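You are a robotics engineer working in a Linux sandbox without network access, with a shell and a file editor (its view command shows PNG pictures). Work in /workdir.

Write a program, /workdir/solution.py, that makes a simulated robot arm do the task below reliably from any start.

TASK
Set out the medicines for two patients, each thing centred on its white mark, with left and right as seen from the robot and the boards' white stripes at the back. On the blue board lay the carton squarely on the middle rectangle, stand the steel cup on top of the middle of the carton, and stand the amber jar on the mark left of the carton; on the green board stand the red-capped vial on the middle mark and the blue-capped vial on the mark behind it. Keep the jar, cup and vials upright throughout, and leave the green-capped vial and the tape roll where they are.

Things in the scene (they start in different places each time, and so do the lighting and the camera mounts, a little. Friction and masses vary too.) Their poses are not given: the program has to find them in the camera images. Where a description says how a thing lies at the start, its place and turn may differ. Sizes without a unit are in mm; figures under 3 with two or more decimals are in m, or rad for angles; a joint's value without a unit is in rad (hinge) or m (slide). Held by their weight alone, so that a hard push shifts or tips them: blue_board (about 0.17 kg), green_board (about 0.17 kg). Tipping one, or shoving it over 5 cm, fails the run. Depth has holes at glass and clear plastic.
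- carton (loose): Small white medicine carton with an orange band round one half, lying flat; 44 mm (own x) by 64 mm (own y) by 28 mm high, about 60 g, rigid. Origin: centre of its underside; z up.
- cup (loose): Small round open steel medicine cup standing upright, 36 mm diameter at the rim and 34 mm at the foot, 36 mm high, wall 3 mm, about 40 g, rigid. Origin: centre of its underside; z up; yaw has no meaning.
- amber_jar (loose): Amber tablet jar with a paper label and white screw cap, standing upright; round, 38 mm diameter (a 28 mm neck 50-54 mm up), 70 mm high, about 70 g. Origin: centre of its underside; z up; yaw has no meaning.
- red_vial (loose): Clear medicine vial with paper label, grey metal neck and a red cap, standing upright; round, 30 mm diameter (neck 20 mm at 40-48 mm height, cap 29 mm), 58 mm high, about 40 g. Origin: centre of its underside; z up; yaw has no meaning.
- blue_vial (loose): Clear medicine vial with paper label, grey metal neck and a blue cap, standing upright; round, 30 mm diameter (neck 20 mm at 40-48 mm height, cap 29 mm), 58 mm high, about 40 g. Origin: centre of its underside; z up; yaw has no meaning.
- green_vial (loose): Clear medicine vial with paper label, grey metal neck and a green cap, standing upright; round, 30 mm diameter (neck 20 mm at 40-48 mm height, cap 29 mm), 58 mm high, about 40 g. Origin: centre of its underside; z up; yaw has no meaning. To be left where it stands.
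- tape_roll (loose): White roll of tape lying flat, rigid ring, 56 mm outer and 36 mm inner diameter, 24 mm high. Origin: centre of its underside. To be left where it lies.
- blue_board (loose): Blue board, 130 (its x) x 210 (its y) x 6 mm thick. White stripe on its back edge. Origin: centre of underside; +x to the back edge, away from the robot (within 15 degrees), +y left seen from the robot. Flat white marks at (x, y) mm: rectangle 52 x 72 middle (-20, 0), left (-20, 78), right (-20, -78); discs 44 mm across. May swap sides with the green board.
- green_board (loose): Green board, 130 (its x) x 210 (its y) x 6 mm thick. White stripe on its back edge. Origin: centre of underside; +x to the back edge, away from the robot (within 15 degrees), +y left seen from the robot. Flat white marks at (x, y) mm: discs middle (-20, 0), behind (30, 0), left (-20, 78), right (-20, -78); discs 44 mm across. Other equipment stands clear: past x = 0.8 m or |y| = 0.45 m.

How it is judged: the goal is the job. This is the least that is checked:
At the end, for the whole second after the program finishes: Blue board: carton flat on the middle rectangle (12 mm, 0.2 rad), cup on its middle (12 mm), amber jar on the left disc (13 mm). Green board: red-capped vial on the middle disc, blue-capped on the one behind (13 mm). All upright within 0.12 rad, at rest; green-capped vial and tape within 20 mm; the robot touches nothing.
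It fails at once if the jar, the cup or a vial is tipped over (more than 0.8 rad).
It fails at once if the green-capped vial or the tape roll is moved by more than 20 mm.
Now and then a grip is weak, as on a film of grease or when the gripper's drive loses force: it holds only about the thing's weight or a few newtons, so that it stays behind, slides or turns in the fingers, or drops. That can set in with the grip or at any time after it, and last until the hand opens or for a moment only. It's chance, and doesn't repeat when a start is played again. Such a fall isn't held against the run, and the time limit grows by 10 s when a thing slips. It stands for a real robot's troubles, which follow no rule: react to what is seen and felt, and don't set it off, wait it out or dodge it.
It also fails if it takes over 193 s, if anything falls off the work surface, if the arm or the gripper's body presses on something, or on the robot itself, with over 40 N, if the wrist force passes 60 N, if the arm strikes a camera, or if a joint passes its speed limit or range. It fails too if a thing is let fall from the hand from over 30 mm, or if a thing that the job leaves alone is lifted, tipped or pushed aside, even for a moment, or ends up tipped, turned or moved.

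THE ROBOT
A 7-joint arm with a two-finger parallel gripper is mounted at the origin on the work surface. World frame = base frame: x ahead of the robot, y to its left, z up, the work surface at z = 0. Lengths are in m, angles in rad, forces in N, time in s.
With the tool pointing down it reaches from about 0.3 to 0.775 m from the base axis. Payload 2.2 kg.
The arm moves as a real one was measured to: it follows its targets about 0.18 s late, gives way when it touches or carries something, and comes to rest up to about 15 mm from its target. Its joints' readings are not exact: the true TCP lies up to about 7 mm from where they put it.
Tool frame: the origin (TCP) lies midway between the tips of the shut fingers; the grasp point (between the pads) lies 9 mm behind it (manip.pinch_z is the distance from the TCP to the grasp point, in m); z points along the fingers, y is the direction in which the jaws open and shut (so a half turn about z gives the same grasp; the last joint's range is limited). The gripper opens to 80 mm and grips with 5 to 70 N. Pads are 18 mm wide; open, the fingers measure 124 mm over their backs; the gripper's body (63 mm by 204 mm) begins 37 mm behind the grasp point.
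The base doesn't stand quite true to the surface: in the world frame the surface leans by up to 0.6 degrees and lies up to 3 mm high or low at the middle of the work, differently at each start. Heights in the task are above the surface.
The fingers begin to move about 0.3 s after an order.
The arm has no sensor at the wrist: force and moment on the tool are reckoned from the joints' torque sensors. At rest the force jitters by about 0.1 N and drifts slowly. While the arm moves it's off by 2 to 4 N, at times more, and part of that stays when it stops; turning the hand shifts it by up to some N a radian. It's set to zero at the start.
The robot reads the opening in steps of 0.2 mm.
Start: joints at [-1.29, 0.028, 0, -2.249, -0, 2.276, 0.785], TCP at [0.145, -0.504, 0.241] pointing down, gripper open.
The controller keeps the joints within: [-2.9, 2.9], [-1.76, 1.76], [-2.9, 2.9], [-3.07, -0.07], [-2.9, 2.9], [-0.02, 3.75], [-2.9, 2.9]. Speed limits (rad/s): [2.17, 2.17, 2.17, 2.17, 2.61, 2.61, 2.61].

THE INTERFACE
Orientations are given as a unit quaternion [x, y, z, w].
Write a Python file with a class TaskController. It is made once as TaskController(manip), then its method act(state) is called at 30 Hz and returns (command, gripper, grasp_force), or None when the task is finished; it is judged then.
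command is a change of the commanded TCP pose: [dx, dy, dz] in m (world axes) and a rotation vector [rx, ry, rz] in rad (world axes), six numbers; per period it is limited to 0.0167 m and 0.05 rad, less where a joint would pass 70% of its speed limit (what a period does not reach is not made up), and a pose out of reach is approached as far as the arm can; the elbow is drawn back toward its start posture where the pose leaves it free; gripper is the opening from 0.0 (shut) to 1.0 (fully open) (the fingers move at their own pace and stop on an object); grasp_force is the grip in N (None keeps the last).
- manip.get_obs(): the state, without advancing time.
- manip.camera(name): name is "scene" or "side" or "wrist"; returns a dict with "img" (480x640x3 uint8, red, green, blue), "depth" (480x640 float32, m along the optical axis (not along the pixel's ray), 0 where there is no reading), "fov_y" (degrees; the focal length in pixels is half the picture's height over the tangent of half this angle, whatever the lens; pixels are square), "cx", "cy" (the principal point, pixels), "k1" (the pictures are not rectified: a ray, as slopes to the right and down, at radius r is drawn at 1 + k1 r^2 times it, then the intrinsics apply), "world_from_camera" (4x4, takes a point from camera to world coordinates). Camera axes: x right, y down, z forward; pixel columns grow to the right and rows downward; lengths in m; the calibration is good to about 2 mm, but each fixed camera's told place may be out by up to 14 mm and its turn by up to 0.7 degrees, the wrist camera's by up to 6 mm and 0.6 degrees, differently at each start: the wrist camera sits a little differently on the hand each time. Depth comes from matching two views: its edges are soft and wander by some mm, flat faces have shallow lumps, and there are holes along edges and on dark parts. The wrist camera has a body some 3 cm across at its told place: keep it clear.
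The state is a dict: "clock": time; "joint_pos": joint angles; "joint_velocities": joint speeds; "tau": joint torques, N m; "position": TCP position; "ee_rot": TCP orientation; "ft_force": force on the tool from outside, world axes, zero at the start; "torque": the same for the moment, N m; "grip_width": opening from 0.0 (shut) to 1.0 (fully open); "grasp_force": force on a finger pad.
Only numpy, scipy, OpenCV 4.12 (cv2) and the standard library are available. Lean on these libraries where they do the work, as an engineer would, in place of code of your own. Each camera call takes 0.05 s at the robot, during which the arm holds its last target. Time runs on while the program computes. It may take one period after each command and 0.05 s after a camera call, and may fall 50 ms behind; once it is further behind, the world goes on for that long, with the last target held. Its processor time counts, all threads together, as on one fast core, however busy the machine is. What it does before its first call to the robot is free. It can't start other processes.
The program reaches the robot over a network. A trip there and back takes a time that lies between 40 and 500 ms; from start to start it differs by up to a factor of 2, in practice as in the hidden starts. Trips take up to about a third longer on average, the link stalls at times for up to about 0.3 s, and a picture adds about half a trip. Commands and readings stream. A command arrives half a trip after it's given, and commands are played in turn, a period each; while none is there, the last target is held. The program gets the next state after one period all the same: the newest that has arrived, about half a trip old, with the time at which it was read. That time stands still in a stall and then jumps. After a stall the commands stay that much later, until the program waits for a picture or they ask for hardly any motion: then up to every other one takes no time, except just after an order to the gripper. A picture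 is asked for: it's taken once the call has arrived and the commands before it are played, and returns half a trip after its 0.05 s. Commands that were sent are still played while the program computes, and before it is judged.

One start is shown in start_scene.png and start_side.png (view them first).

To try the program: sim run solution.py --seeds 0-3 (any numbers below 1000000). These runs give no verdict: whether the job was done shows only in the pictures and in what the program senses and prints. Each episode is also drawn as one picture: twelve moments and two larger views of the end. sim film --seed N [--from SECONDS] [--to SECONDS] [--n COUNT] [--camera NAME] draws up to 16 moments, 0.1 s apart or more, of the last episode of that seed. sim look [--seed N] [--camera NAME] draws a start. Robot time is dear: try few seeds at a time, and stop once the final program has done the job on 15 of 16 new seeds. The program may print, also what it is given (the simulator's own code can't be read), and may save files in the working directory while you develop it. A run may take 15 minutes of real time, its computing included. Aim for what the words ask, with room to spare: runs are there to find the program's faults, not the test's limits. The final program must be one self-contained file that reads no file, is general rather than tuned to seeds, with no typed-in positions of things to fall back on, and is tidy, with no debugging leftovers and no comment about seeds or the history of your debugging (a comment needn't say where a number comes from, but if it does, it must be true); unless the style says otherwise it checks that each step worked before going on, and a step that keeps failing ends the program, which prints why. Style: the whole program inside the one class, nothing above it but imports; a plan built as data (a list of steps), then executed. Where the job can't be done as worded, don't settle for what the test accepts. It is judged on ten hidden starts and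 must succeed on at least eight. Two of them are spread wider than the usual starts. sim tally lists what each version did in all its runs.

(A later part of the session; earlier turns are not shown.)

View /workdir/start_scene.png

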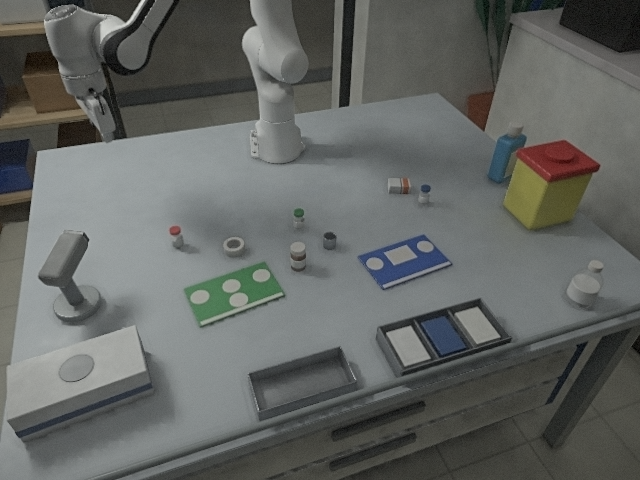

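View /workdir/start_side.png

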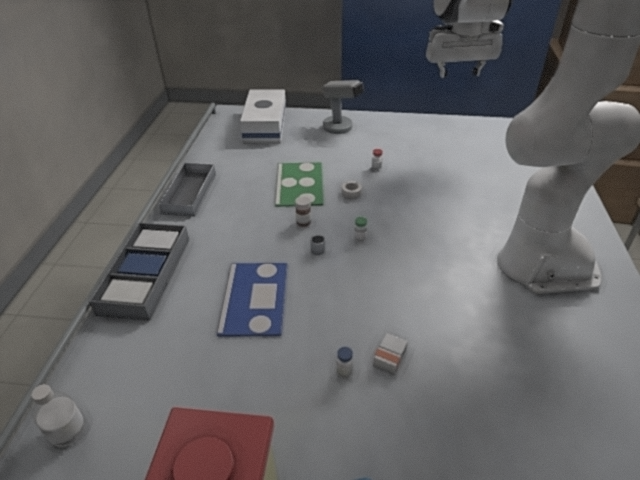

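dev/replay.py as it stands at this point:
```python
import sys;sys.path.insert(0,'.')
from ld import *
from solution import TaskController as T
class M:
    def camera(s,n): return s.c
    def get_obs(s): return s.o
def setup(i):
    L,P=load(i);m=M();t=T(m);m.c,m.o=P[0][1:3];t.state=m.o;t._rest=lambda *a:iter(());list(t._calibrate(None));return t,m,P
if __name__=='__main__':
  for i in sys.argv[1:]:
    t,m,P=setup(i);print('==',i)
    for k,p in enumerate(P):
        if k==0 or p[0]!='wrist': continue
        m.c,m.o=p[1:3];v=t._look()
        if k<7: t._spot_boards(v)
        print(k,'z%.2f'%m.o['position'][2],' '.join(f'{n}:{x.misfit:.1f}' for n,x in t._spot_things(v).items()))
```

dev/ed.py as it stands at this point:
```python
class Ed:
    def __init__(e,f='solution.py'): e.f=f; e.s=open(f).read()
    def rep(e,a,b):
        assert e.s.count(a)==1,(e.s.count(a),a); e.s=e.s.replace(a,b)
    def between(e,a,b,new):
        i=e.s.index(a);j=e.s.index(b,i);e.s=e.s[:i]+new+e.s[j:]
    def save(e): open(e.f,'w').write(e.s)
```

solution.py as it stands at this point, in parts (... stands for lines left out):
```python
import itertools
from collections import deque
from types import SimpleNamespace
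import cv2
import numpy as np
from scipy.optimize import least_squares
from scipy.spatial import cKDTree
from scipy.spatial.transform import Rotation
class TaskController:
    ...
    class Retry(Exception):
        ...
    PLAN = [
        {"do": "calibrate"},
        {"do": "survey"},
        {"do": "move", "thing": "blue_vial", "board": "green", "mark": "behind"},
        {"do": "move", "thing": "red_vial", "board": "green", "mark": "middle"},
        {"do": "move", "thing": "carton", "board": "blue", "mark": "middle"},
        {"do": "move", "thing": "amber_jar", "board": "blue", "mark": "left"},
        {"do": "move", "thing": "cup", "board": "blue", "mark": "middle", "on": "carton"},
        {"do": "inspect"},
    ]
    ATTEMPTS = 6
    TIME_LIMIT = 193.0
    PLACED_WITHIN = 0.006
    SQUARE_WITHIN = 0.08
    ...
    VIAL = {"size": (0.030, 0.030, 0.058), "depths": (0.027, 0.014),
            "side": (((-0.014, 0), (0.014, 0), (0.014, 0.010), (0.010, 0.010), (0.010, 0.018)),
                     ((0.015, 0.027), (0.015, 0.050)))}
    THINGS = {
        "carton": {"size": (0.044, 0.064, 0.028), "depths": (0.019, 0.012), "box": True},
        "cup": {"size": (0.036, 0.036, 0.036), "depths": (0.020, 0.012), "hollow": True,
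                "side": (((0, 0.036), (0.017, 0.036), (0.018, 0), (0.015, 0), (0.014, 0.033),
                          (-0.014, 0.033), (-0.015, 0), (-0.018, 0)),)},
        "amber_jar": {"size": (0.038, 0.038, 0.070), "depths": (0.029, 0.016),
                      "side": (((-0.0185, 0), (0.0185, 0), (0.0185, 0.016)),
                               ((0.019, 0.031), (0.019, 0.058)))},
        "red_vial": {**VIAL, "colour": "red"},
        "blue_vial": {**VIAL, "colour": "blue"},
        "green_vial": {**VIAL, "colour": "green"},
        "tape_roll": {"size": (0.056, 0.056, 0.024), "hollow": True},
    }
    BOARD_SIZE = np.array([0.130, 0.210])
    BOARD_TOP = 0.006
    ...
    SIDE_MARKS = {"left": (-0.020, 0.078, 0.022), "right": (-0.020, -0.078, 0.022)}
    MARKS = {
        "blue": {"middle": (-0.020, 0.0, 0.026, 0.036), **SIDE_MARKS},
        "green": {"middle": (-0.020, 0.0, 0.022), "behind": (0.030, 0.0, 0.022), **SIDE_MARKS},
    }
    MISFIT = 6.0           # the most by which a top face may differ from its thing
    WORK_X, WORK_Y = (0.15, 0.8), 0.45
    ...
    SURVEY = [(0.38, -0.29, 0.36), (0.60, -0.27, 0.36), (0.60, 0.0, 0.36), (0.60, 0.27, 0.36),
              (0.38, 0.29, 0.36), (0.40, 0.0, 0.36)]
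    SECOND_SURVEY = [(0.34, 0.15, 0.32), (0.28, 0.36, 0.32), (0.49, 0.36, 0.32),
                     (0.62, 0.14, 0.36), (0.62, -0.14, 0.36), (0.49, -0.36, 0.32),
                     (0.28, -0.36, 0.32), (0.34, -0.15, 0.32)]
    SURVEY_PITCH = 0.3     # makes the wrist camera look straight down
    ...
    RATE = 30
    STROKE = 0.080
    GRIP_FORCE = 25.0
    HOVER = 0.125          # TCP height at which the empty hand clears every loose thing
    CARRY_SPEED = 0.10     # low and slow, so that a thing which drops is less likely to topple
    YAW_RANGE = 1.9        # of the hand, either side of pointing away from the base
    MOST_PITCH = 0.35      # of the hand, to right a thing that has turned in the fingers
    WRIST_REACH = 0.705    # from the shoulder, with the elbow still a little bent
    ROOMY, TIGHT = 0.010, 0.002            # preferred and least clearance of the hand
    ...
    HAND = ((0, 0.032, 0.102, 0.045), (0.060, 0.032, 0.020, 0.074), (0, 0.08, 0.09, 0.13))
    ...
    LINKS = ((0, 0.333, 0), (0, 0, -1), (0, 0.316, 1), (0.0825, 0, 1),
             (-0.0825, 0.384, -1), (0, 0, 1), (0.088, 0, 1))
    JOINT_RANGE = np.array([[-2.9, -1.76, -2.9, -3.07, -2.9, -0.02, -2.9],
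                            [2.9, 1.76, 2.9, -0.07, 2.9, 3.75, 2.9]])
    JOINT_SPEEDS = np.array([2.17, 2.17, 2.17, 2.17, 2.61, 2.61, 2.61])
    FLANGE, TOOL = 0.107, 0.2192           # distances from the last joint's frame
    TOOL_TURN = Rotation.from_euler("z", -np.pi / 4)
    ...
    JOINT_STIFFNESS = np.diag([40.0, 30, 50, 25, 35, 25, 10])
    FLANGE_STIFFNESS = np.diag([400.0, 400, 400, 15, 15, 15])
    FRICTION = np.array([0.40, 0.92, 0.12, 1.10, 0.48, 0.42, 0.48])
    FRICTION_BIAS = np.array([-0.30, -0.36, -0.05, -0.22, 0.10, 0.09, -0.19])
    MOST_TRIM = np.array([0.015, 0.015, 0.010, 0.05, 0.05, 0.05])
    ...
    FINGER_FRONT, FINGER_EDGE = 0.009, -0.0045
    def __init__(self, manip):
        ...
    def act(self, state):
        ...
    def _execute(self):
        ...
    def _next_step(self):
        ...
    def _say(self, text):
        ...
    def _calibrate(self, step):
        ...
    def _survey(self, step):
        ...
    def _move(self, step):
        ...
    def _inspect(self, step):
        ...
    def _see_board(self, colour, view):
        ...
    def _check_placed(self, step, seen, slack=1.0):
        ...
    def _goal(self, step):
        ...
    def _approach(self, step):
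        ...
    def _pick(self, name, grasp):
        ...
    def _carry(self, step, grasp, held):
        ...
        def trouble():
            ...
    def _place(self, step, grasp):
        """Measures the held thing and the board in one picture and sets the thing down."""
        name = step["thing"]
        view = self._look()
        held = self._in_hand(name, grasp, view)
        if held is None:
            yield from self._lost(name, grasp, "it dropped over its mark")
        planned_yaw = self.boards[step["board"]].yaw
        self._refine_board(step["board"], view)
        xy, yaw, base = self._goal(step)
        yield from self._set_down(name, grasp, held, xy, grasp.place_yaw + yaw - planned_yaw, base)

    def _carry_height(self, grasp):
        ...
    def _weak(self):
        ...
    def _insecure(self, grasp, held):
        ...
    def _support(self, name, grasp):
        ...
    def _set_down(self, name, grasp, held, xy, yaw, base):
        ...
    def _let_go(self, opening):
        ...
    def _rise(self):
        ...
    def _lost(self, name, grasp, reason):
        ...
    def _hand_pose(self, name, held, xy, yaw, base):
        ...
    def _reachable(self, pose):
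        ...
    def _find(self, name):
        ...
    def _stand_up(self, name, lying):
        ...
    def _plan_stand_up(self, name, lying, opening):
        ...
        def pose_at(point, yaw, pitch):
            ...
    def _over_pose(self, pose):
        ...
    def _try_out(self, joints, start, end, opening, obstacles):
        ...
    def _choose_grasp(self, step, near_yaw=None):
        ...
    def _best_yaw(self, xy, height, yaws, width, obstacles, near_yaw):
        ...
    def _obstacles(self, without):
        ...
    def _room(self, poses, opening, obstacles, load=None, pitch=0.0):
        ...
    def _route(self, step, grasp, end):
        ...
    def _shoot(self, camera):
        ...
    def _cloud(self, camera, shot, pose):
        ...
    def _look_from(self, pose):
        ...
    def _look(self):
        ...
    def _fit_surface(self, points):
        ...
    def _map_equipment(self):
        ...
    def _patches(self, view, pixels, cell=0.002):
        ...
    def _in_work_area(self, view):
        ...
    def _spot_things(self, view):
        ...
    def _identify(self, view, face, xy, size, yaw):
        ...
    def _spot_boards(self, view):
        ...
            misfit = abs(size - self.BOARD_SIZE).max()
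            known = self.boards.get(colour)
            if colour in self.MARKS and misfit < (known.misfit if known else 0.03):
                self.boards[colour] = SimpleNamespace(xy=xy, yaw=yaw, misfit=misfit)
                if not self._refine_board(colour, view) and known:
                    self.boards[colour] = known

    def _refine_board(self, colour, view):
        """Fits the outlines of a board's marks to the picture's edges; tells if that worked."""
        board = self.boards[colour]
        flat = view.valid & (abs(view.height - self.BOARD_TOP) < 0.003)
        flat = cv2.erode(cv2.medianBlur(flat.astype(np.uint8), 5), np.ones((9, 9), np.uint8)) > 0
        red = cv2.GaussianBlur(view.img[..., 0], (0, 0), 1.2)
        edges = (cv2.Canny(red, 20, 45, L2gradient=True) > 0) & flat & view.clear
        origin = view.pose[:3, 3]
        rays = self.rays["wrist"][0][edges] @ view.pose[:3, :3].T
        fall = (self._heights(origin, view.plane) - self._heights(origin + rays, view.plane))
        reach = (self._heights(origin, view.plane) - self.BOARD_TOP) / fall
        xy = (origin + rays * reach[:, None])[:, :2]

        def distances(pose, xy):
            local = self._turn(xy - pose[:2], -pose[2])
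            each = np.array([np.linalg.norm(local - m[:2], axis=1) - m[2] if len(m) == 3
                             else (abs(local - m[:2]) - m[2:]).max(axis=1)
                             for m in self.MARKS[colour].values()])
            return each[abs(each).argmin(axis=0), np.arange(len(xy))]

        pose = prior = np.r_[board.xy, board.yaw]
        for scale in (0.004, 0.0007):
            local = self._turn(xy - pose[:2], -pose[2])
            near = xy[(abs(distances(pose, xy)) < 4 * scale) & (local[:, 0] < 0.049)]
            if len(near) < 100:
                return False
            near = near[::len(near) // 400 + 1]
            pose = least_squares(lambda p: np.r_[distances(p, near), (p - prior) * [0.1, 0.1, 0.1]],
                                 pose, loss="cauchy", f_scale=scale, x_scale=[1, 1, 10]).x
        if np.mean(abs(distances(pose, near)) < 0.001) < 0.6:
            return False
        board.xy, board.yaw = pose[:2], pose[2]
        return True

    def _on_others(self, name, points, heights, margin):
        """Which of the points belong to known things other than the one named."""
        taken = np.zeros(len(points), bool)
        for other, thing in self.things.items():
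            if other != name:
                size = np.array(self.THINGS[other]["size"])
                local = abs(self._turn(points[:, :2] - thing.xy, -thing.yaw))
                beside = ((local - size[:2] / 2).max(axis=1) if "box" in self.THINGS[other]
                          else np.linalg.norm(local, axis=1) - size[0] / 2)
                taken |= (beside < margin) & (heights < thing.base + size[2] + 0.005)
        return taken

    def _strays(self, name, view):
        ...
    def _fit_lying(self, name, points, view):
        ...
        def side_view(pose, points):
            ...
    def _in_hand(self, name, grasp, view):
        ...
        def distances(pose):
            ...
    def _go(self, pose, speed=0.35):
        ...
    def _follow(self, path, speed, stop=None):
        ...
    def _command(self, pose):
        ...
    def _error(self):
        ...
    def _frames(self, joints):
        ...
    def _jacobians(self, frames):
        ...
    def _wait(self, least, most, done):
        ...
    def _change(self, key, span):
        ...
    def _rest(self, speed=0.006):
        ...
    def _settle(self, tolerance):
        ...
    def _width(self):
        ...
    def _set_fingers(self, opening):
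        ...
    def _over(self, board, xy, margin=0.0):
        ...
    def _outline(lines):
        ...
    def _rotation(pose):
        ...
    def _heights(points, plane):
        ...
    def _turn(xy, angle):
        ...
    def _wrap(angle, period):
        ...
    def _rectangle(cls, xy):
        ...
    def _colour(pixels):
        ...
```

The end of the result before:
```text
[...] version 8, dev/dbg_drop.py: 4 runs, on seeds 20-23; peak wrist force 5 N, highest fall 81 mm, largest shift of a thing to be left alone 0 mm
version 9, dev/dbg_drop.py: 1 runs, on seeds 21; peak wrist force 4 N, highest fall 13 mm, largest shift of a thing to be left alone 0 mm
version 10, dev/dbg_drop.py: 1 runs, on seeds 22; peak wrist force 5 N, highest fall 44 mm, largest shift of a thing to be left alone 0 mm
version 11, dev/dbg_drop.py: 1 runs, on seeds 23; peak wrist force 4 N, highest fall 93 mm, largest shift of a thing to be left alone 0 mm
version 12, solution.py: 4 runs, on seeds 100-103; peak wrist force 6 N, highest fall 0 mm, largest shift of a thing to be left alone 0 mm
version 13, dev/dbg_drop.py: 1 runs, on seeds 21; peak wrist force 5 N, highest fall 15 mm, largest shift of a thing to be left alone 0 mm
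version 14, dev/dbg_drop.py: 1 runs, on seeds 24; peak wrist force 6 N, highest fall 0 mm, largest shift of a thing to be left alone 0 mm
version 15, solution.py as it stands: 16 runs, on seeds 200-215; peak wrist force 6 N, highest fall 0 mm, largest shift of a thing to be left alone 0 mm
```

```bash
cd /workdir; python3 - <<'E'
import cv2,glob,numpy as np
ims=[]
for s in range(200,216):
    im=cv2.imread(glob.glob(f'pics/film_*_{s}.png')[0])[675:,600:]
    c=cv2.resize(im[90:380,130:400],(450,483),interpolation=cv2.INTER_CUBIC);cv2.putText(c,str(s),(5,25),0,.8,(0,255,255),2);ims.append(c)
cv2.imwrite('m.png',np.vstack([np.hstack(ims[i:i+4]) for i in range(0,16,4)]))
E
sim film --seed 211 --from 77 --to 88 --n 16 --camera wrist
```

View /workdir/m.png

View /workdir/pics/part_7_211.png

```text
picture: /workdir/pics/part_7_211.png
```

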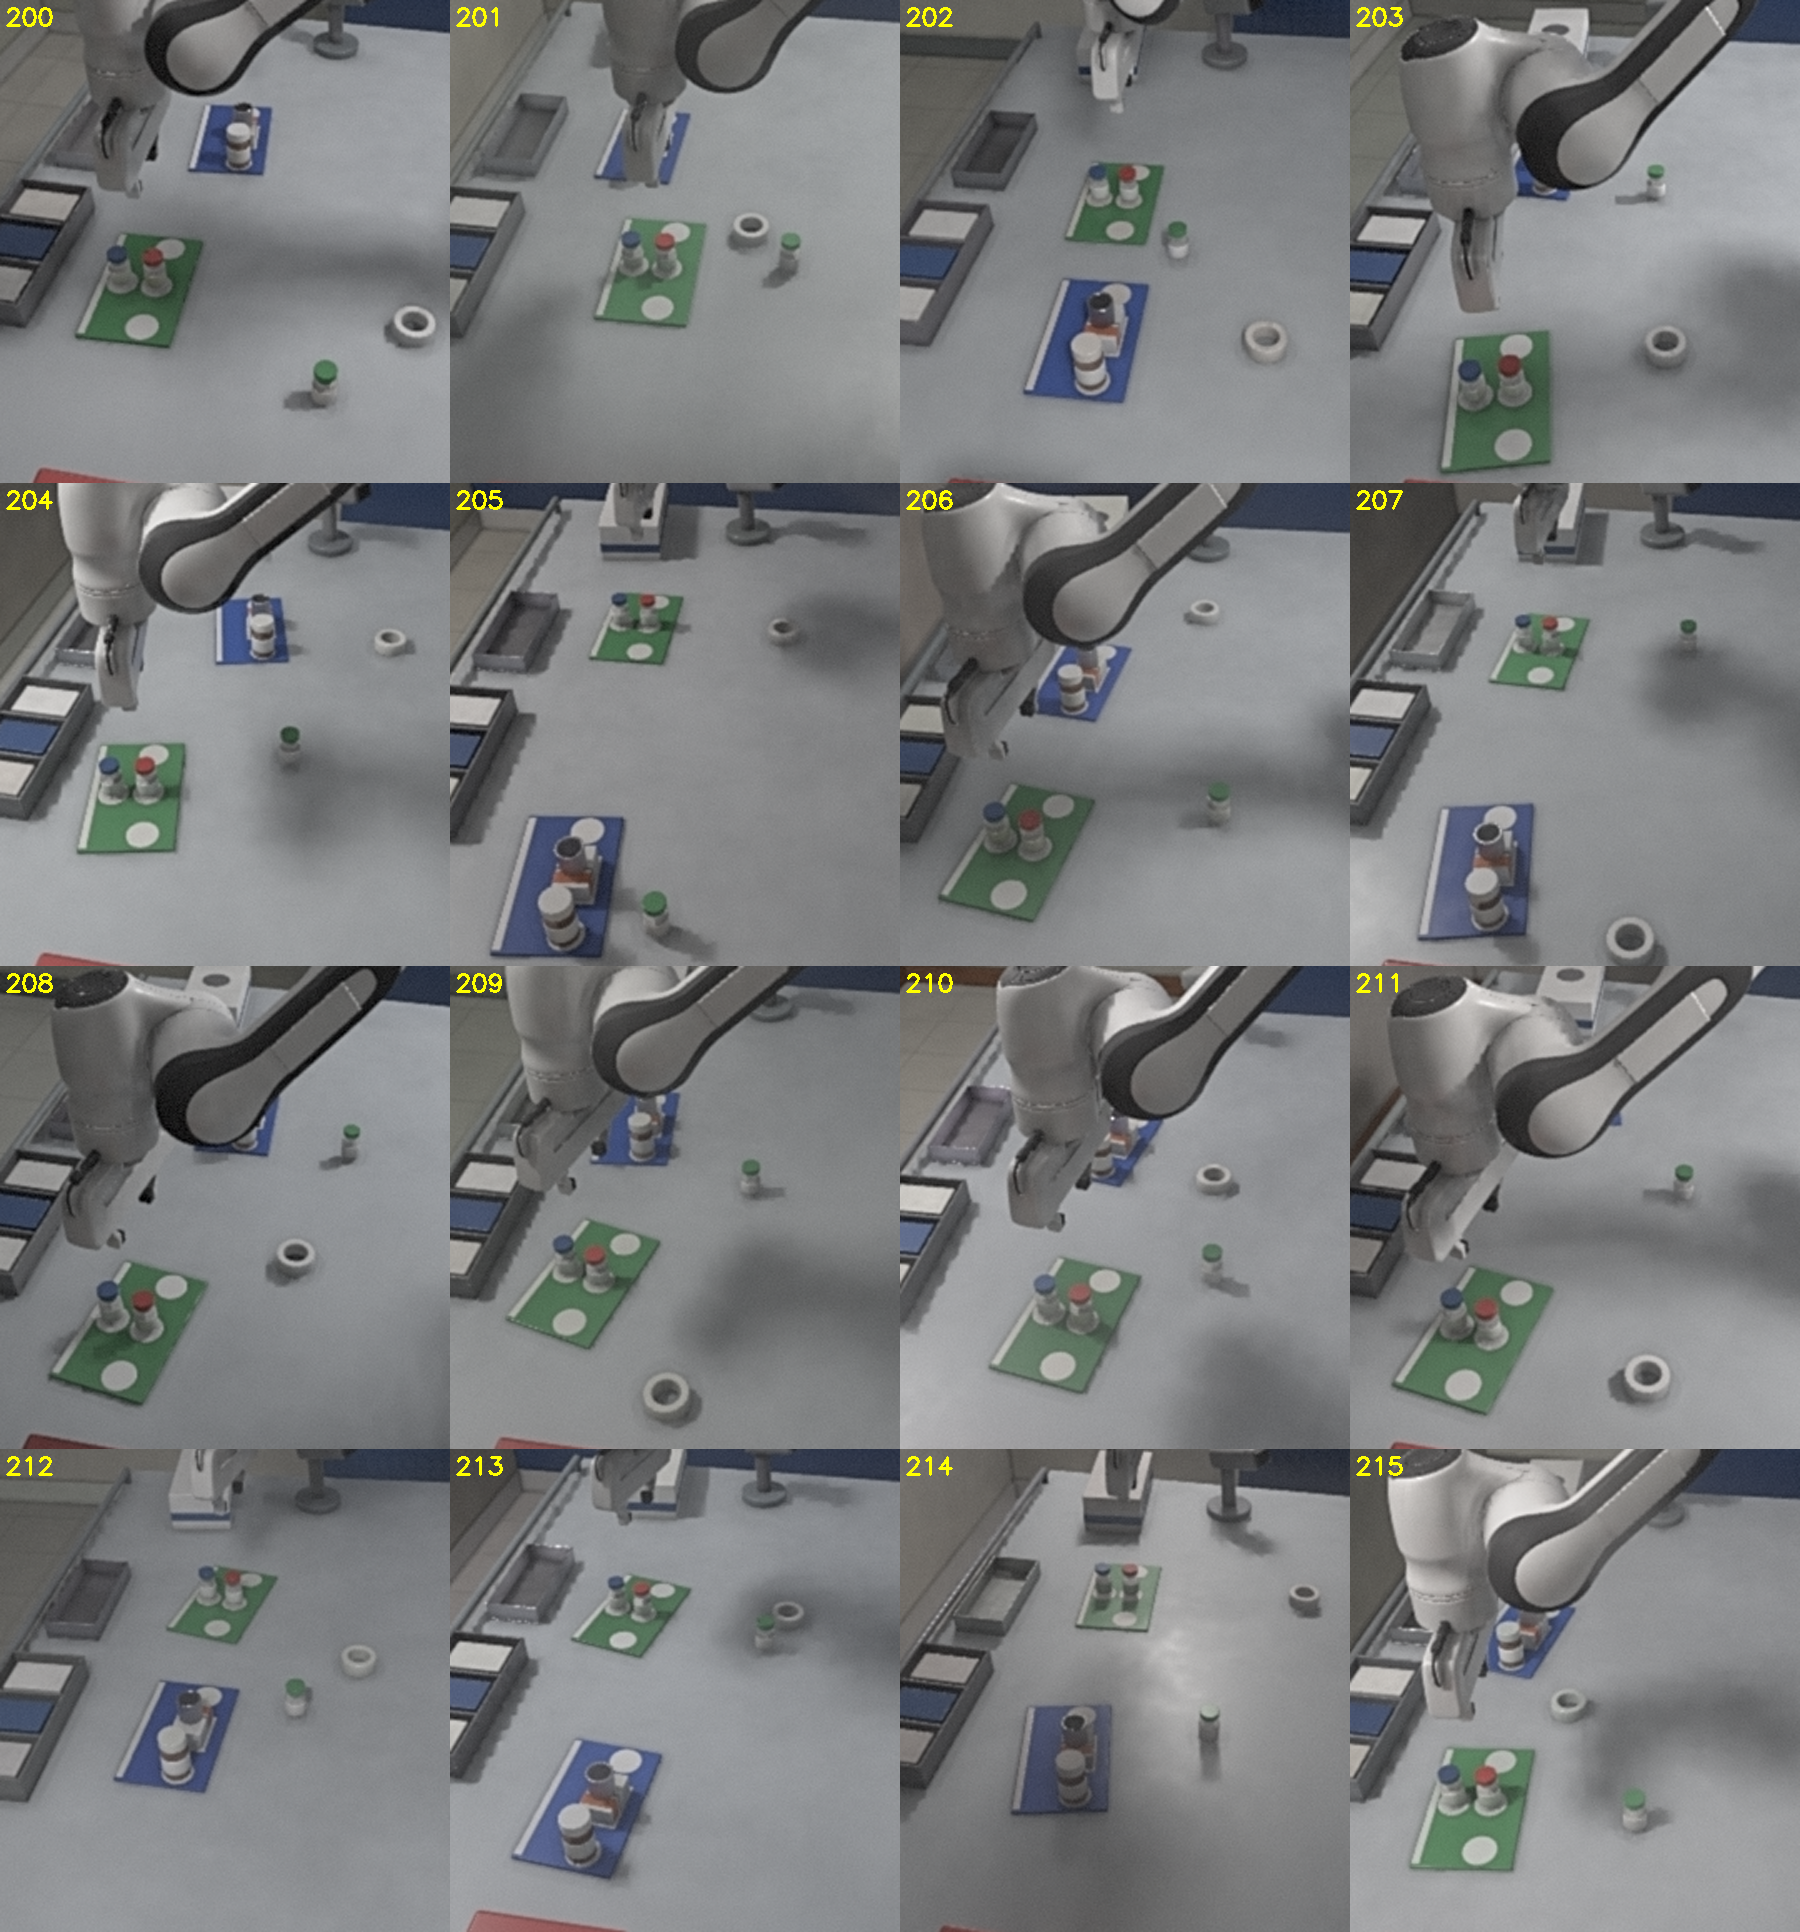

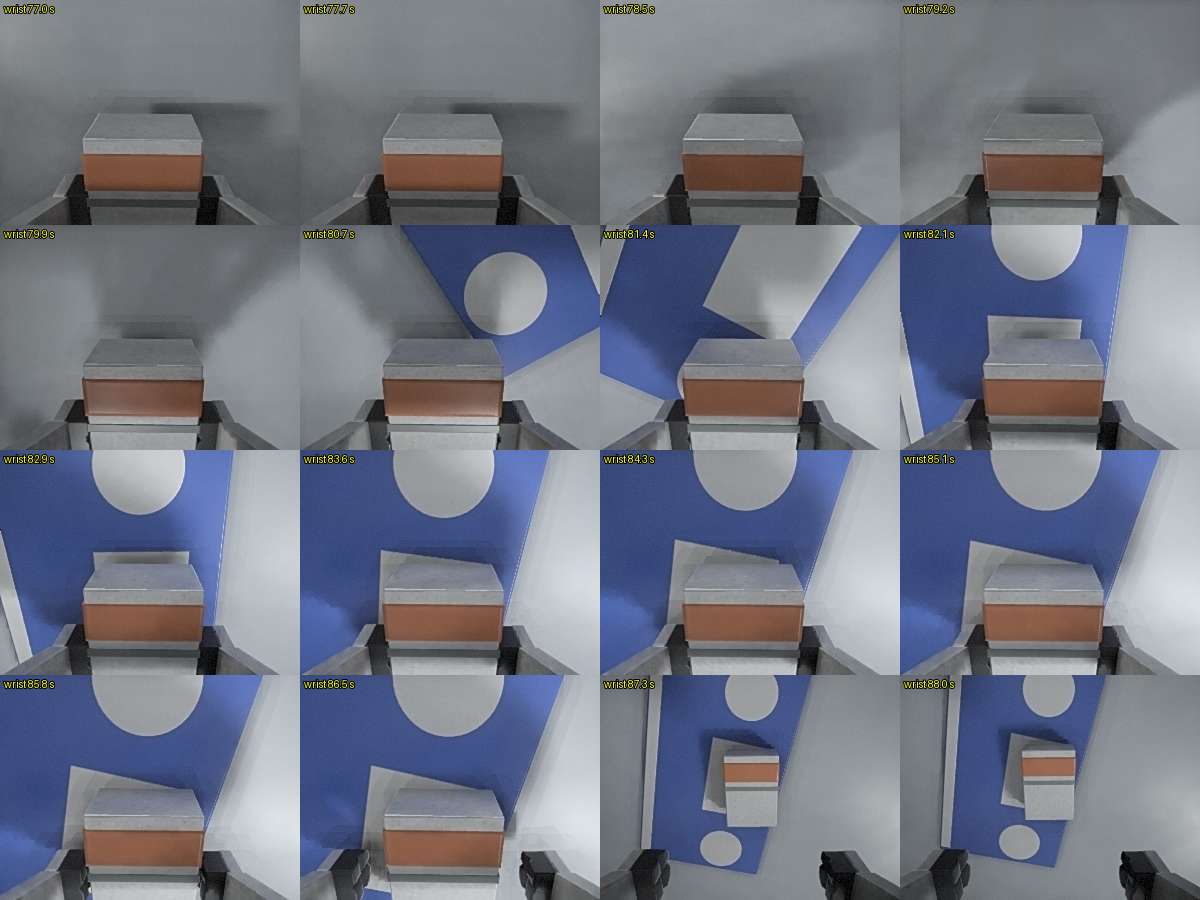

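```bash
cd /workdir; cat > dev/bd.py <<'E'
from replay import *
import copy
allv=[]
for i in ('54314','78081','31843','44772','20483','47599','49814','27206','81579','1005','78352'):
    t,m,P=setup(i);out=[];nf=0
    for k,p in enumerate(P):
        if k==0 or p[0]!='wrist': continue
        m.c,m.o=p[1:3];v=t._look()
        if k<7: t._spot_boards(v); B=copy.deepcopy(t.boards); continue
        for c in B:
            if t._over(B[c],m.o['position'][:2]) and m.o['position'][2]<.22:
                ok=t._refine_board(c,v);b=t.boards[c];nf+=not ok
                out.append((np.linalg.norm(b.xy-B[c].xy)*1e3,abs(b.yaw-B[c].yaw)))
    o=np.array(out);print(i,len(o),'unrefined',nf,'max mm, rad',o.max(0),'yaws',np.sort(o[:,1])[-4:])
E
python3 dev/bd.py; python3 - <<'E'
import sys;sys.path.insert(0,'dev')
from ed import Ed
e=Ed()
e.between("        def distances(pose, xy):","    def _on_others",'''        def nearest(pose, xy):
            """Each point's signed distance to the nearest mark's outline, and which mark it is."""
            local = self._turn(xy - pose[:2], -pose[2])
            each = np.array([np.linalg.norm(local - m[:2], axis=1) - m[2] if len(m) == 3
                             else (abs(local - m[:2]) - m[2:]).max(axis=1)
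                             for m in self.MARKS[colour].values()])
            mark = abs(each).argmin(axis=0)
            return each[mark, np.arange(len(xy))], mark

        pose = prior = np.r_[board.xy, board.yaw]
        for scale, may_turn in ((0.004, False), (0.002, True), (0.0007, True)):
            distance, mark = nearest(pose, xy)
            before_stripe = self._turn(xy - pose[:2], -pose[2])[:, 0] < 0.049
            near = (abs(distance) < 4 * scale) & before_stripe
            if near.sum() < 100:
                return False
            # One mark alone fixes where the board lies, but not how it is turned.
            free = 3 if may_turn and np.sum(np.bincount(mark[near]) >= 120) >= 2 else 2
            points = xy[near][::near.sum() // 400 + 1]
            fit = least_squares(
                lambda p: np.r_[nearest(np.r_[p, prior[free:]], points)[0], (p - prior[:free]) / 10],
                pose[:free], loss="cauchy", f_scale=scale, x_scale=[1, 1, 10][:free])
            pose = np.r_[fit.x, prior[free:]]
        if np.mean(abs(nearest(pose, points)[0]) < 0.001) < 0.6:
            return False
        board.xy, board.yaw = pose[:2], pose[2]
        return True

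''')
e.rep('''                lambda p: np.r_[nearest(np.r_[p, prior[free:]], points)[0], (p - prior[:free]) / 10],
''','''                lambda p: np.r_[nearest([*p, *prior[free:]], points)[0], (p - prior[:free]) / 10],
''')
e.rep('''        planned_yaw = self.boards[step["board"]].yaw
        self._refine_board(step["board"], view)
        xy, yaw, base = self._goal(step)
        yield from self._set_down(name, grasp, held, xy, grasp.place_yaw + yaw - planned_yaw, base)
''','''        self._refine_board(step["board"], view, keep_turn=True)
        xy, _, base = self._goal(step)
        yield from self._set_down(name, grasp, held, xy, grasp.place_yaw, base)
''')
e.rep("def _refine_board(self, colour, view):","def _refine_board(self, colour, view, keep_turn=False):")
e.rep("((0.004, False), (0.002, True), (0.0007, True))","((0.004, False), (0.002, not keep_turn), (0.0007, not keep_turn))")
e.save()
E
echo after; sed -i "s/ok=t._refine_board(c,v)/ok=t._refine_board(c,v,keep_turn=m.o['position'][2]<.1)/" dev/bd.py; python3 dev/bd.py;  awk 'length>100{print FILENAME": "FNR}' solution.py
```

```text
54314 12 unrefined 0 max mm, rad [5.265 0.003] yaws [0.002 0.002 0.003 0.003]
78081 12 unrefined 0 max mm, rad [8.57  0.013] yaws [0.01  0.01  0.011 0.013]
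31843 12 unrefined 0 max mm, rad [5.627 0.006] yaws [0.005 0.005 0.006 0.006]
44772 12 unrefined 0 max mm, rad [7.529 0.008] yaws [0.007 0.007 0.007 0.008]
20483 12 unrefined 0 max mm, rad [7.451 0.008] yaws [0.007 0.007 0.007 0.008]
47599 12 unrefined 0 max mm, rad [8.045 0.009] yaws [0.007 0.007 0.008 0.009]
49814 14 unrefined 0 max mm, rad [8.671 0.01 ] yaws [0.008 0.009 0.01  0.01 ]
27206 12 unrefined 0 max mm, rad [8.319 0.008] yaws [0.006 0.006 0.006 0.008]
81579 12 unrefined 0 max mm, rad [8.684 0.009] yaws [0.007 0.007 0.008 0.009]
1005 12 unrefined 0 max mm, rad [6.412 0.009] yaws [0.006 0.006 0.007 0.009]
78352 10 unrefined 0 max mm, rad [6.304 0.005] yaws [0.004 0.004 0.005 0.005]
after
54314 12 unrefined 0 max mm, rad [5.446 0.002] yaws [0.001 0.002 0.002 0.002]
78081 12 unrefined 0 max mm, rad [8.521 0.009] yaws [0.008 0.008 0.009 0.009]
31843 12 unrefined 0 max mm, rad [5.661 0.005] yaws [0.004 0.004 0.004 0.005]
44772 12 unrefined 0 max mm, rad [7.556 0.007] yaws [0.006 0.006 0.007 0.007]
20483 12 unrefined 0 max mm, rad [7.442 0.007] yaws [0.005 0.005 0.005 0.007]
47599 12 unrefined 0 max mm, rad [8.041 0.007] yaws [0.005 0.006 0.006 0.007]
49814 14 unrefined 0 max mm, rad [8.717 0.008] yaws [0.006 0.008 0.008 0.008]
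27206 12 unrefined 0 max mm, rad [8.536 0.006] yaws [0.005 0.005 0.005 0.006]
81579 12 unrefined 0 max mm, rad [8.691 0.007] yaws [0.006 0.006 0.007 0.007]
1005 12 unrefined 0 max mm, rad [6.48  0.006] yaws [0.006 0.006 0.006 0.006]
78352 10 unrefined 0 max mm, rad [6.303 0.003] yaws [0.003 0.003 0.003 0.003]
```

```bash
cd /workdir; cat > dev/bd2.py <<'E'
from replay import *
import copy
res={d:[0,0,0] for d in (.008,.012,.016)}
for i in ('54314','78081','31843','44772','47599','81579'):
    t,m,P=setup(i)
    for k,p in enumerate(P):
        if k==0 or p[0]!='wrist': continue
        m.c,m.o=p[1:3];v=t._look()
        if k<7: t._spot_boards(v); continue
        for c in list(t.boards):
            if t._over(t.boards[c],m.o['position'][:2]) and m.o['position'][2]<.22:
                kt=m.o['position'][2]<.1;t._refine_board(c,v,kt);g=copy.deepcopy(t.boards[c])
                for d in res:
                    for a in np.arange(6)*np.pi/3+.3:
                        b=t.boards[c]=copy.deepcopy(g);b.xy=g.xy+t._turn([d,0],a);ok=t._refine_board(c,v,kt)
                        res[d][1 if not ok else 0 if np.linalg.norm(b.xy-g.xy)<.0015 and abs(b.yaw-g.yaw)<.02 else 2]+=1
                t.boards[c]=g
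print('good/refused/wrong',res)
E
python3 dev/bd2.py; sed -i 's/((0.004, False), (0.002, not/((0.006, False), (0.002, not/' solution.py; python3 dev/bd2.py
```

```text
good/refused/wrong {0.008: [429, 0, 3], 0.012: [421, 4, 7], 0.016: [395, 11, 26]}
good/refused/wrong {0.008: [424, 2, 6], 0.012: [423, 1, 8], 0.016: [402, 8, 22]}
```

```bash
cd /workdir; sed -i "s/^                        res\[d\]/                        if d<.013 and (not ok or np.linalg.norm(b.xy-g.xy)>.0015 or abs(b.yaw-g.yaw)>.02): print(i,k,len(P),c,kt,d,ok,(b.xy-g.xy)*1e3,round(b.yaw-g.yaw,3))\n&/" dev/bd2.py; python3 dev/bd2.py
```

```text
54314 23 31 blue True 0.008 True [ 3.369 43.646] 0.0
54314 23 31 blue True 0.012 True [ 6.966 63.232] 0.0
54314 24 31 blue False 0.012 True [ 7.678 40.388] 0.0
78081 23 31 blue True 0.008 True [20.301 64.39 ] 0.0
78081 23 31 blue True 0.012 True [ 9.719 42.112] 0.0
78081 24 31 blue False 0.012 False [ -2.661 -11.701] 0.0
31843 23 31 blue True 0.008 True [ 1.676 20.617] 0.0
31843 23 31 blue True 0.012 True [ 1.676 20.616] 0.0
31843 23 31 blue True 0.012 True [ 1.676 20.617] 0.0
31843 24 31 blue False 0.008 True [ 1.638 20.567] 0.0
31843 24 31 blue False 0.012 True [ 1.638 20.567] 0.0
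44772 19 31 blue True 0.012 True [ 2.64 20.42] 0.0
47599 21 33 blue True 0.008 False [-1.774 -7.801] 0.0
47599 25 33 blue True 0.008 True [-3.179 43.371] 0.0
47599 26 33 blue False 0.008 False [-1.774 -7.801] 0.0
81579 23 38 blue True 0.008 True [ 0.142 20.813] 0.0
81579 24 38 blue False 0.012 True [ 0.081 20.436] 0.0
good/refused/wrong {0.008: [424, 2, 6], 0.012: [423, 1, 8], 0.016: [402, 8, 22]}
```

```bash
cd /workdir; python3 - <<'E'
import sys;sys.path.insert(0,'dev')
from ed import Ed
e=Ed()
e.between("        pose = prior = np.r_[board.xy","            near = (abs(distance)",'''        prior = np.r_[board.xy, board.yaw]
        xy = xy[self._over(board, xy, 0.01) & (self._turn(xy - board.xy, -board.yaw)[:, 0] < 0.045)]
        if len(xy) < 100:
            return False
        shifts = np.mgrid[-9:10, -9:10].reshape(2, -1).T * 0.002
        shifted = xy[::len(xy) // 150 + 1] - shifts[:, None]
        misses = np.minimum(abs(nearest(prior, shifted.reshape(-1, 2))[0]), 0.003)
        cost = misses.reshape(len(shifts), -1).mean(axis=1) + 0.02 * np.linalg.norm(shifts, axis=1)
        pose = prior + np.r_[shifts[np.argmin(cost)], 0]
        for scale in (0.0015, 0.0007):
            distance, mark = nearest(pose, xy)
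''')
e.rep("near = (abs(distance) < 4 * scale) & before_stripe","near = abs(distance) < 4 * scale")
e.rep("free = 3 if may_turn and np.sum(np.bincount(mark[near]) >= 120) >= 2 else 2","free = 2 if keep_turn or np.sum(np.bincount(mark[near]) >= 120) < 2 else 3")
e.rep("        prior = np.r_[board.xy, board.yaw]\n        xy =","        # Leave out the stripe, find the best shift on a grid, then polish it.\n        prior = np.r_[board.xy, board.yaw]\n        xy =")
e.save()
E
python3 dev/bd2.py; python3 dev/bd.py; awk 'length>100{print FILENAME": "FNR}' solution.py
```

```text
good/refused/wrong {0.008: [432, 0, 0], 0.012: [432, 0, 0], 0.016: [432, 0, 0]}
54314 12 unrefined 0 max mm, rad [5.446 0.002] yaws [0.001 0.002 0.002 0.002]
78081 12 unrefined 0 max mm, rad [8.488 0.009] yaws [0.008 0.008 0.009 0.009]
31843 12 unrefined 0 max mm, rad [5.658 0.005] yaws [0.004 0.004 0.004 0.005]
44772 12 unrefined 0 max mm, rad [7.556 0.007] yaws [0.006 0.006 0.007 0.007]
20483 12 unrefined 0 max mm, rad [7.511 0.006] yaws [0.005 0.005 0.005 0.006]
47599 12 unrefined 0 max mm, rad [8.047 0.007] yaws [0.006 0.006 0.006 0.007]
49814 14 unrefined 0 max mm, rad [8.732 0.008] yaws [0.006 0.008 0.008 0.008]
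27206 12 unrefined 0 max mm, rad [8.536 0.007] yaws [0.005 0.006 0.006 0.007]
81579 12 unrefined 0 max mm, rad [8.69  0.007] yaws [0.006 0.006 0.007 0.007]
1005 12 unrefined 0 max mm, rad [6.461 0.006] yaws [0.006 0.006 0.006 0.006]
78352 10 unrefined 0 max mm, rad [6.285 0.003] yaws [0.002 0.002 0.003 0.003]
```

```bash
cd /workdir; cat > dev/sum.awk <<'E'
/is in place/{n++; split($0,a,"place, "); v=a[2]+0; if(v>m)m=v; split(a[2],b,"and "); w=b[2]+0; if(w>y)y=w; next} /set out|giving up/{print $0, " | checks",n,"max mm",m,"max rad",y; n=m=y=0; next} !/printed:|drawn|peaks| run$/{print}
E
for r in 211 300-303 304-307; do sim run solution.py --seeds $r; done | tee dev/final2.log | awk -f dev/sum.awk
```

```text
seed 211: ran (127.28 s, 0.59 s of it while the program computed)
    [ 125.9 s] the medicines are set out  | checks 10 max mm 3 max rad 0.02
seed 300: ran (116.97 s, 0.47 s of it while the program computed)
    [ 115.6 s] the medicines are set out  | checks 10 max mm 2.2 max rad 0.04
seed 301: ran (107.36 s, 0.44 s of it while the program computed)
    [ 106.0 s] the medicines are set out  | checks 10 max mm 2.6 max rad 0.01
seed 302: ran (107.68 s, 0.38 s of it while the program computed)
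    [ 106.3 s] the medicines are set out  | checks 10 max mm 2.3 max rad 0.01
seed 303: ran (106.9 s, 0.53 s of it while the program computed)
    [ 105.5 s] the medicines are set out  | checks 10 max mm 1.7 max rad 0.01
seed 304: ran (107.88 s, 0.56 s of it while the program computed)
    [  51.3 s] move amber_jar: the grip is weak
    [ 106.5 s] the medicines are set out  | checks 10 max mm 2.5 max rad 0
seed 305: ran (111.67 s, 0.55 s of it while the program computed)
    [ 110.3 s] the medicines are set out  | checks 10 max mm 2.5 max rad 0.02
seed 306: ran (114.77 s, 0.73 s of it while the program computed)
    [ 113.4 s] the medicines are set out  | checks 10 max mm 2.7 max rad 0.01
seed 307: ran (115.41 s, 0.59 s of it while the program computed)
    [ 114.0 s] the medicines are set out  | checks 10 max mm 2.8 max rad 0.01
```

```bash
cd /workdir; for r in 308-311 312-315; do sim run solution.py --seeds $r; done | tee -a dev/final2.log | awk -f dev/sum.awk; sim tally | tail -2; grep -o "joint_speed': [0-9.]*" dev/final2.log | sort | tail -1; python3 - <<'E'
import cv2,glob,numpy as np
ims=[]
for s in range(300,316):
    im=cv2.imread(glob.glob(f'pics/film_*_{s}.png')[0])
    a=cv2.resize(im[675:900,100:500],(300,169),interpolation=cv2.INTER_AREA)
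    b=cv2.resize(im[450+90:450+175,900+70:900+235],(480,247),interpolation=cv2.INTER_CUBIC)
    c=np.vstack([b,np.pad(a,((0,0),(90,90),(0,0)))]);cv2.putText(c,str(s),(5,25),0,.8,(0,255,255),2);ims.append(c)
cv2.imwrite('m.png',np.vstack([np.hstack(ims[i:i+4]) for i in range(0,16,4)]))
E
grep -n -i -E "seed|debug|open\(|pickle" solution.py; head -13 solution.py; wc -l solution.py
```

View /workdir/m.png

```text
seed 308: ran (136.13 s, 0.76 s of it while the program computed)
    [  24.3 s] move blue_vial: it stayed behind when the hand rose
    [  90.5 s] move amber_jar: it stayed behind when the hand rose
    [ 134.8 s] the medicines are set out  | checks 10 max mm 2.2 max rad 
seed 309: ran (136.19 s, 0.62 s of it while the program computed)
    [  25.2 s] move blue_vial: it stayed behind when the hand rose
    [  55.6 s] move red_vial: it stayed behind when the hand rose
    [ 134.8 s] the medicines are set out  | checks 10 max mm 3.1 max rad 0.02
seed 310: ran (123.58 s, 0.72 s of it while the program computed)
    [  58.3 s] move carton: the grip gave way, so it was put back
    [  86.7 s] move amber_jar: the grip gave way, so it was set down on the way
    [ 122.2 s] the medicines are set out  | checks 10 max mm 2 max rad 0.01
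seed 311: ran (120.85 s, 0.64 s of it while the program computed)
    [  60.5 s] move carton: the grip is weak
    [ 119.5 s] the medicines are set out  | checks 10 max mm 2.3 max rad 0
seed 312: ran (106.98 s, 0.53 s of it while the program computed)
    [ 105.6 s] the medicines are set out  | checks 10 max mm 1.7 max rad 0.03
seed 313: ran (115.2 s, 0.62 s of it while the program computed)
    [  25.6 s] move blue_vial: the grip gave way, so it was put back
    [ 113.8 s] the medicines are set out  | checks 10 max mm 2 max rad 0.01
seed 314: ran (108.17 s, 0.56 s of it while the program computed)
    [ 106.8 s] the medicines are set out  | checks 10 max mm 2.5 max rad 0.04
seed 315: ran (111.88 s, 0.68 s of it while the program computed)
    [ 110.5 s] the medicines are set out  | checks 10 max mm 2.6 max rad 0.02
version 15, solution.py: 16 runs, on seeds 200-215; peak wrist force 6 N, highest fall 0 mm, largest shift of a thing to be left alone 0 mm
version 16, solution.py as it stands: 17 runs, on seeds 211,300-315; peak wrist force 7 N, highest fall 0 mm, largest shift of a thing to be left alone 0 mm
joint_speed': 0.54
import itertools
from collections import deque
from types import SimpleNamespace

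import cv2
import numpy as np
from scipy.optimize import least_squares
from scipy.spatial import cKDTree
from scipy.spatial.transform import Rotation


class TaskController:
    """Sets out two patients' medicines on their boards, guided by the wrist camera.
1152 solution.py
```

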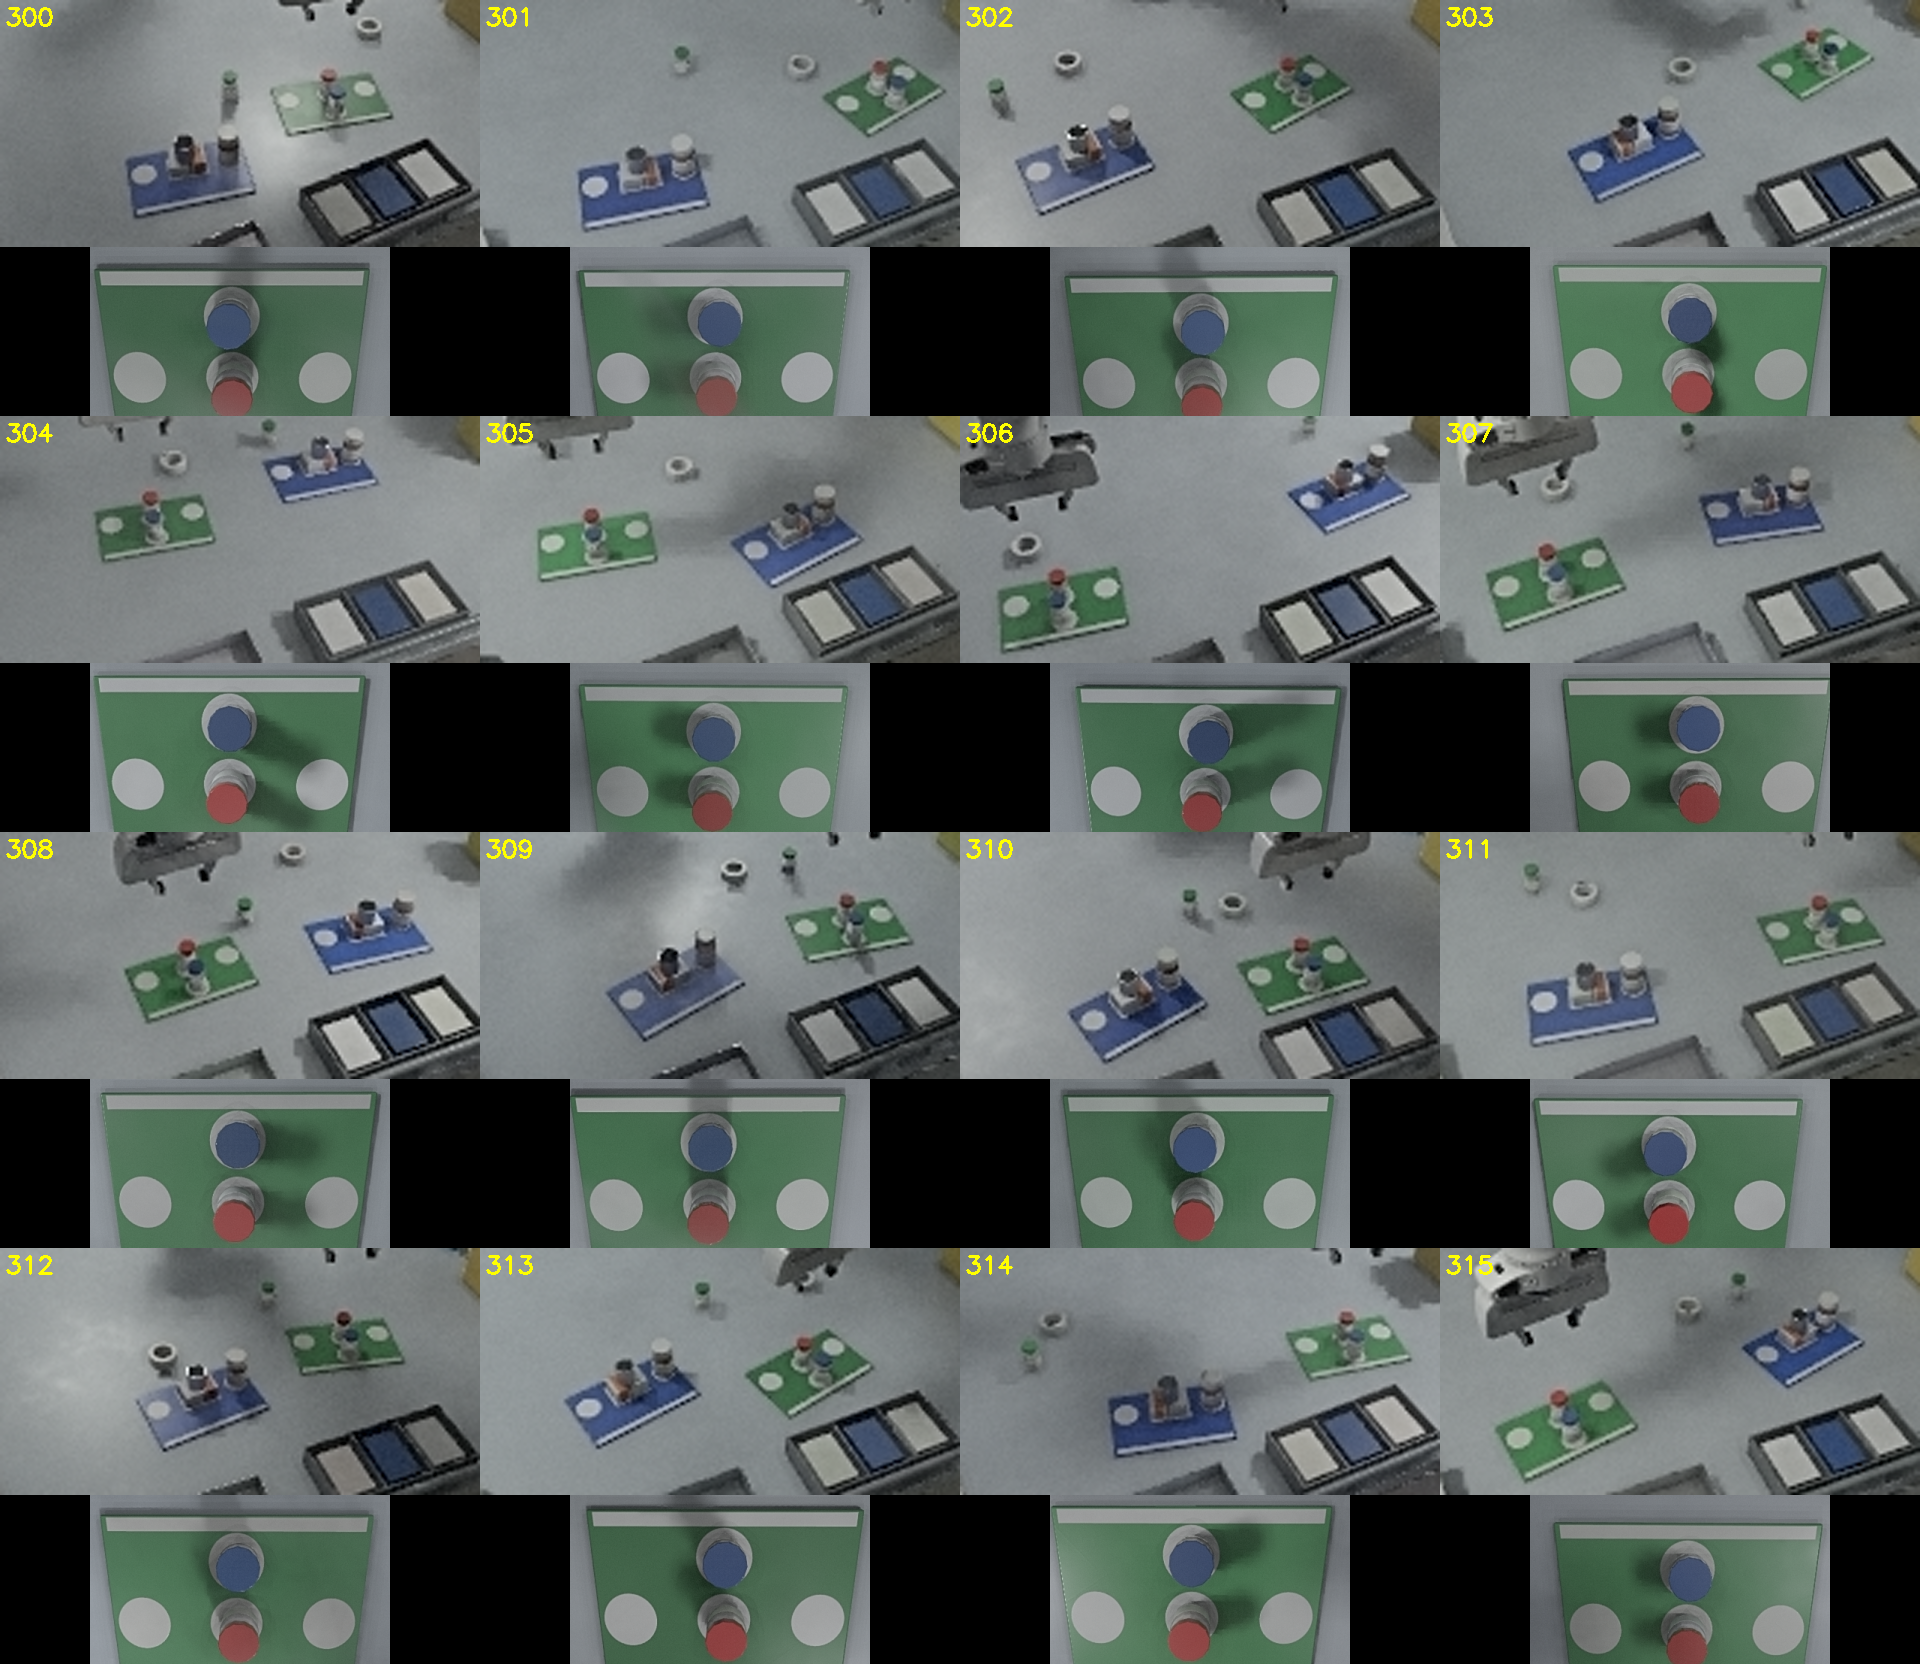

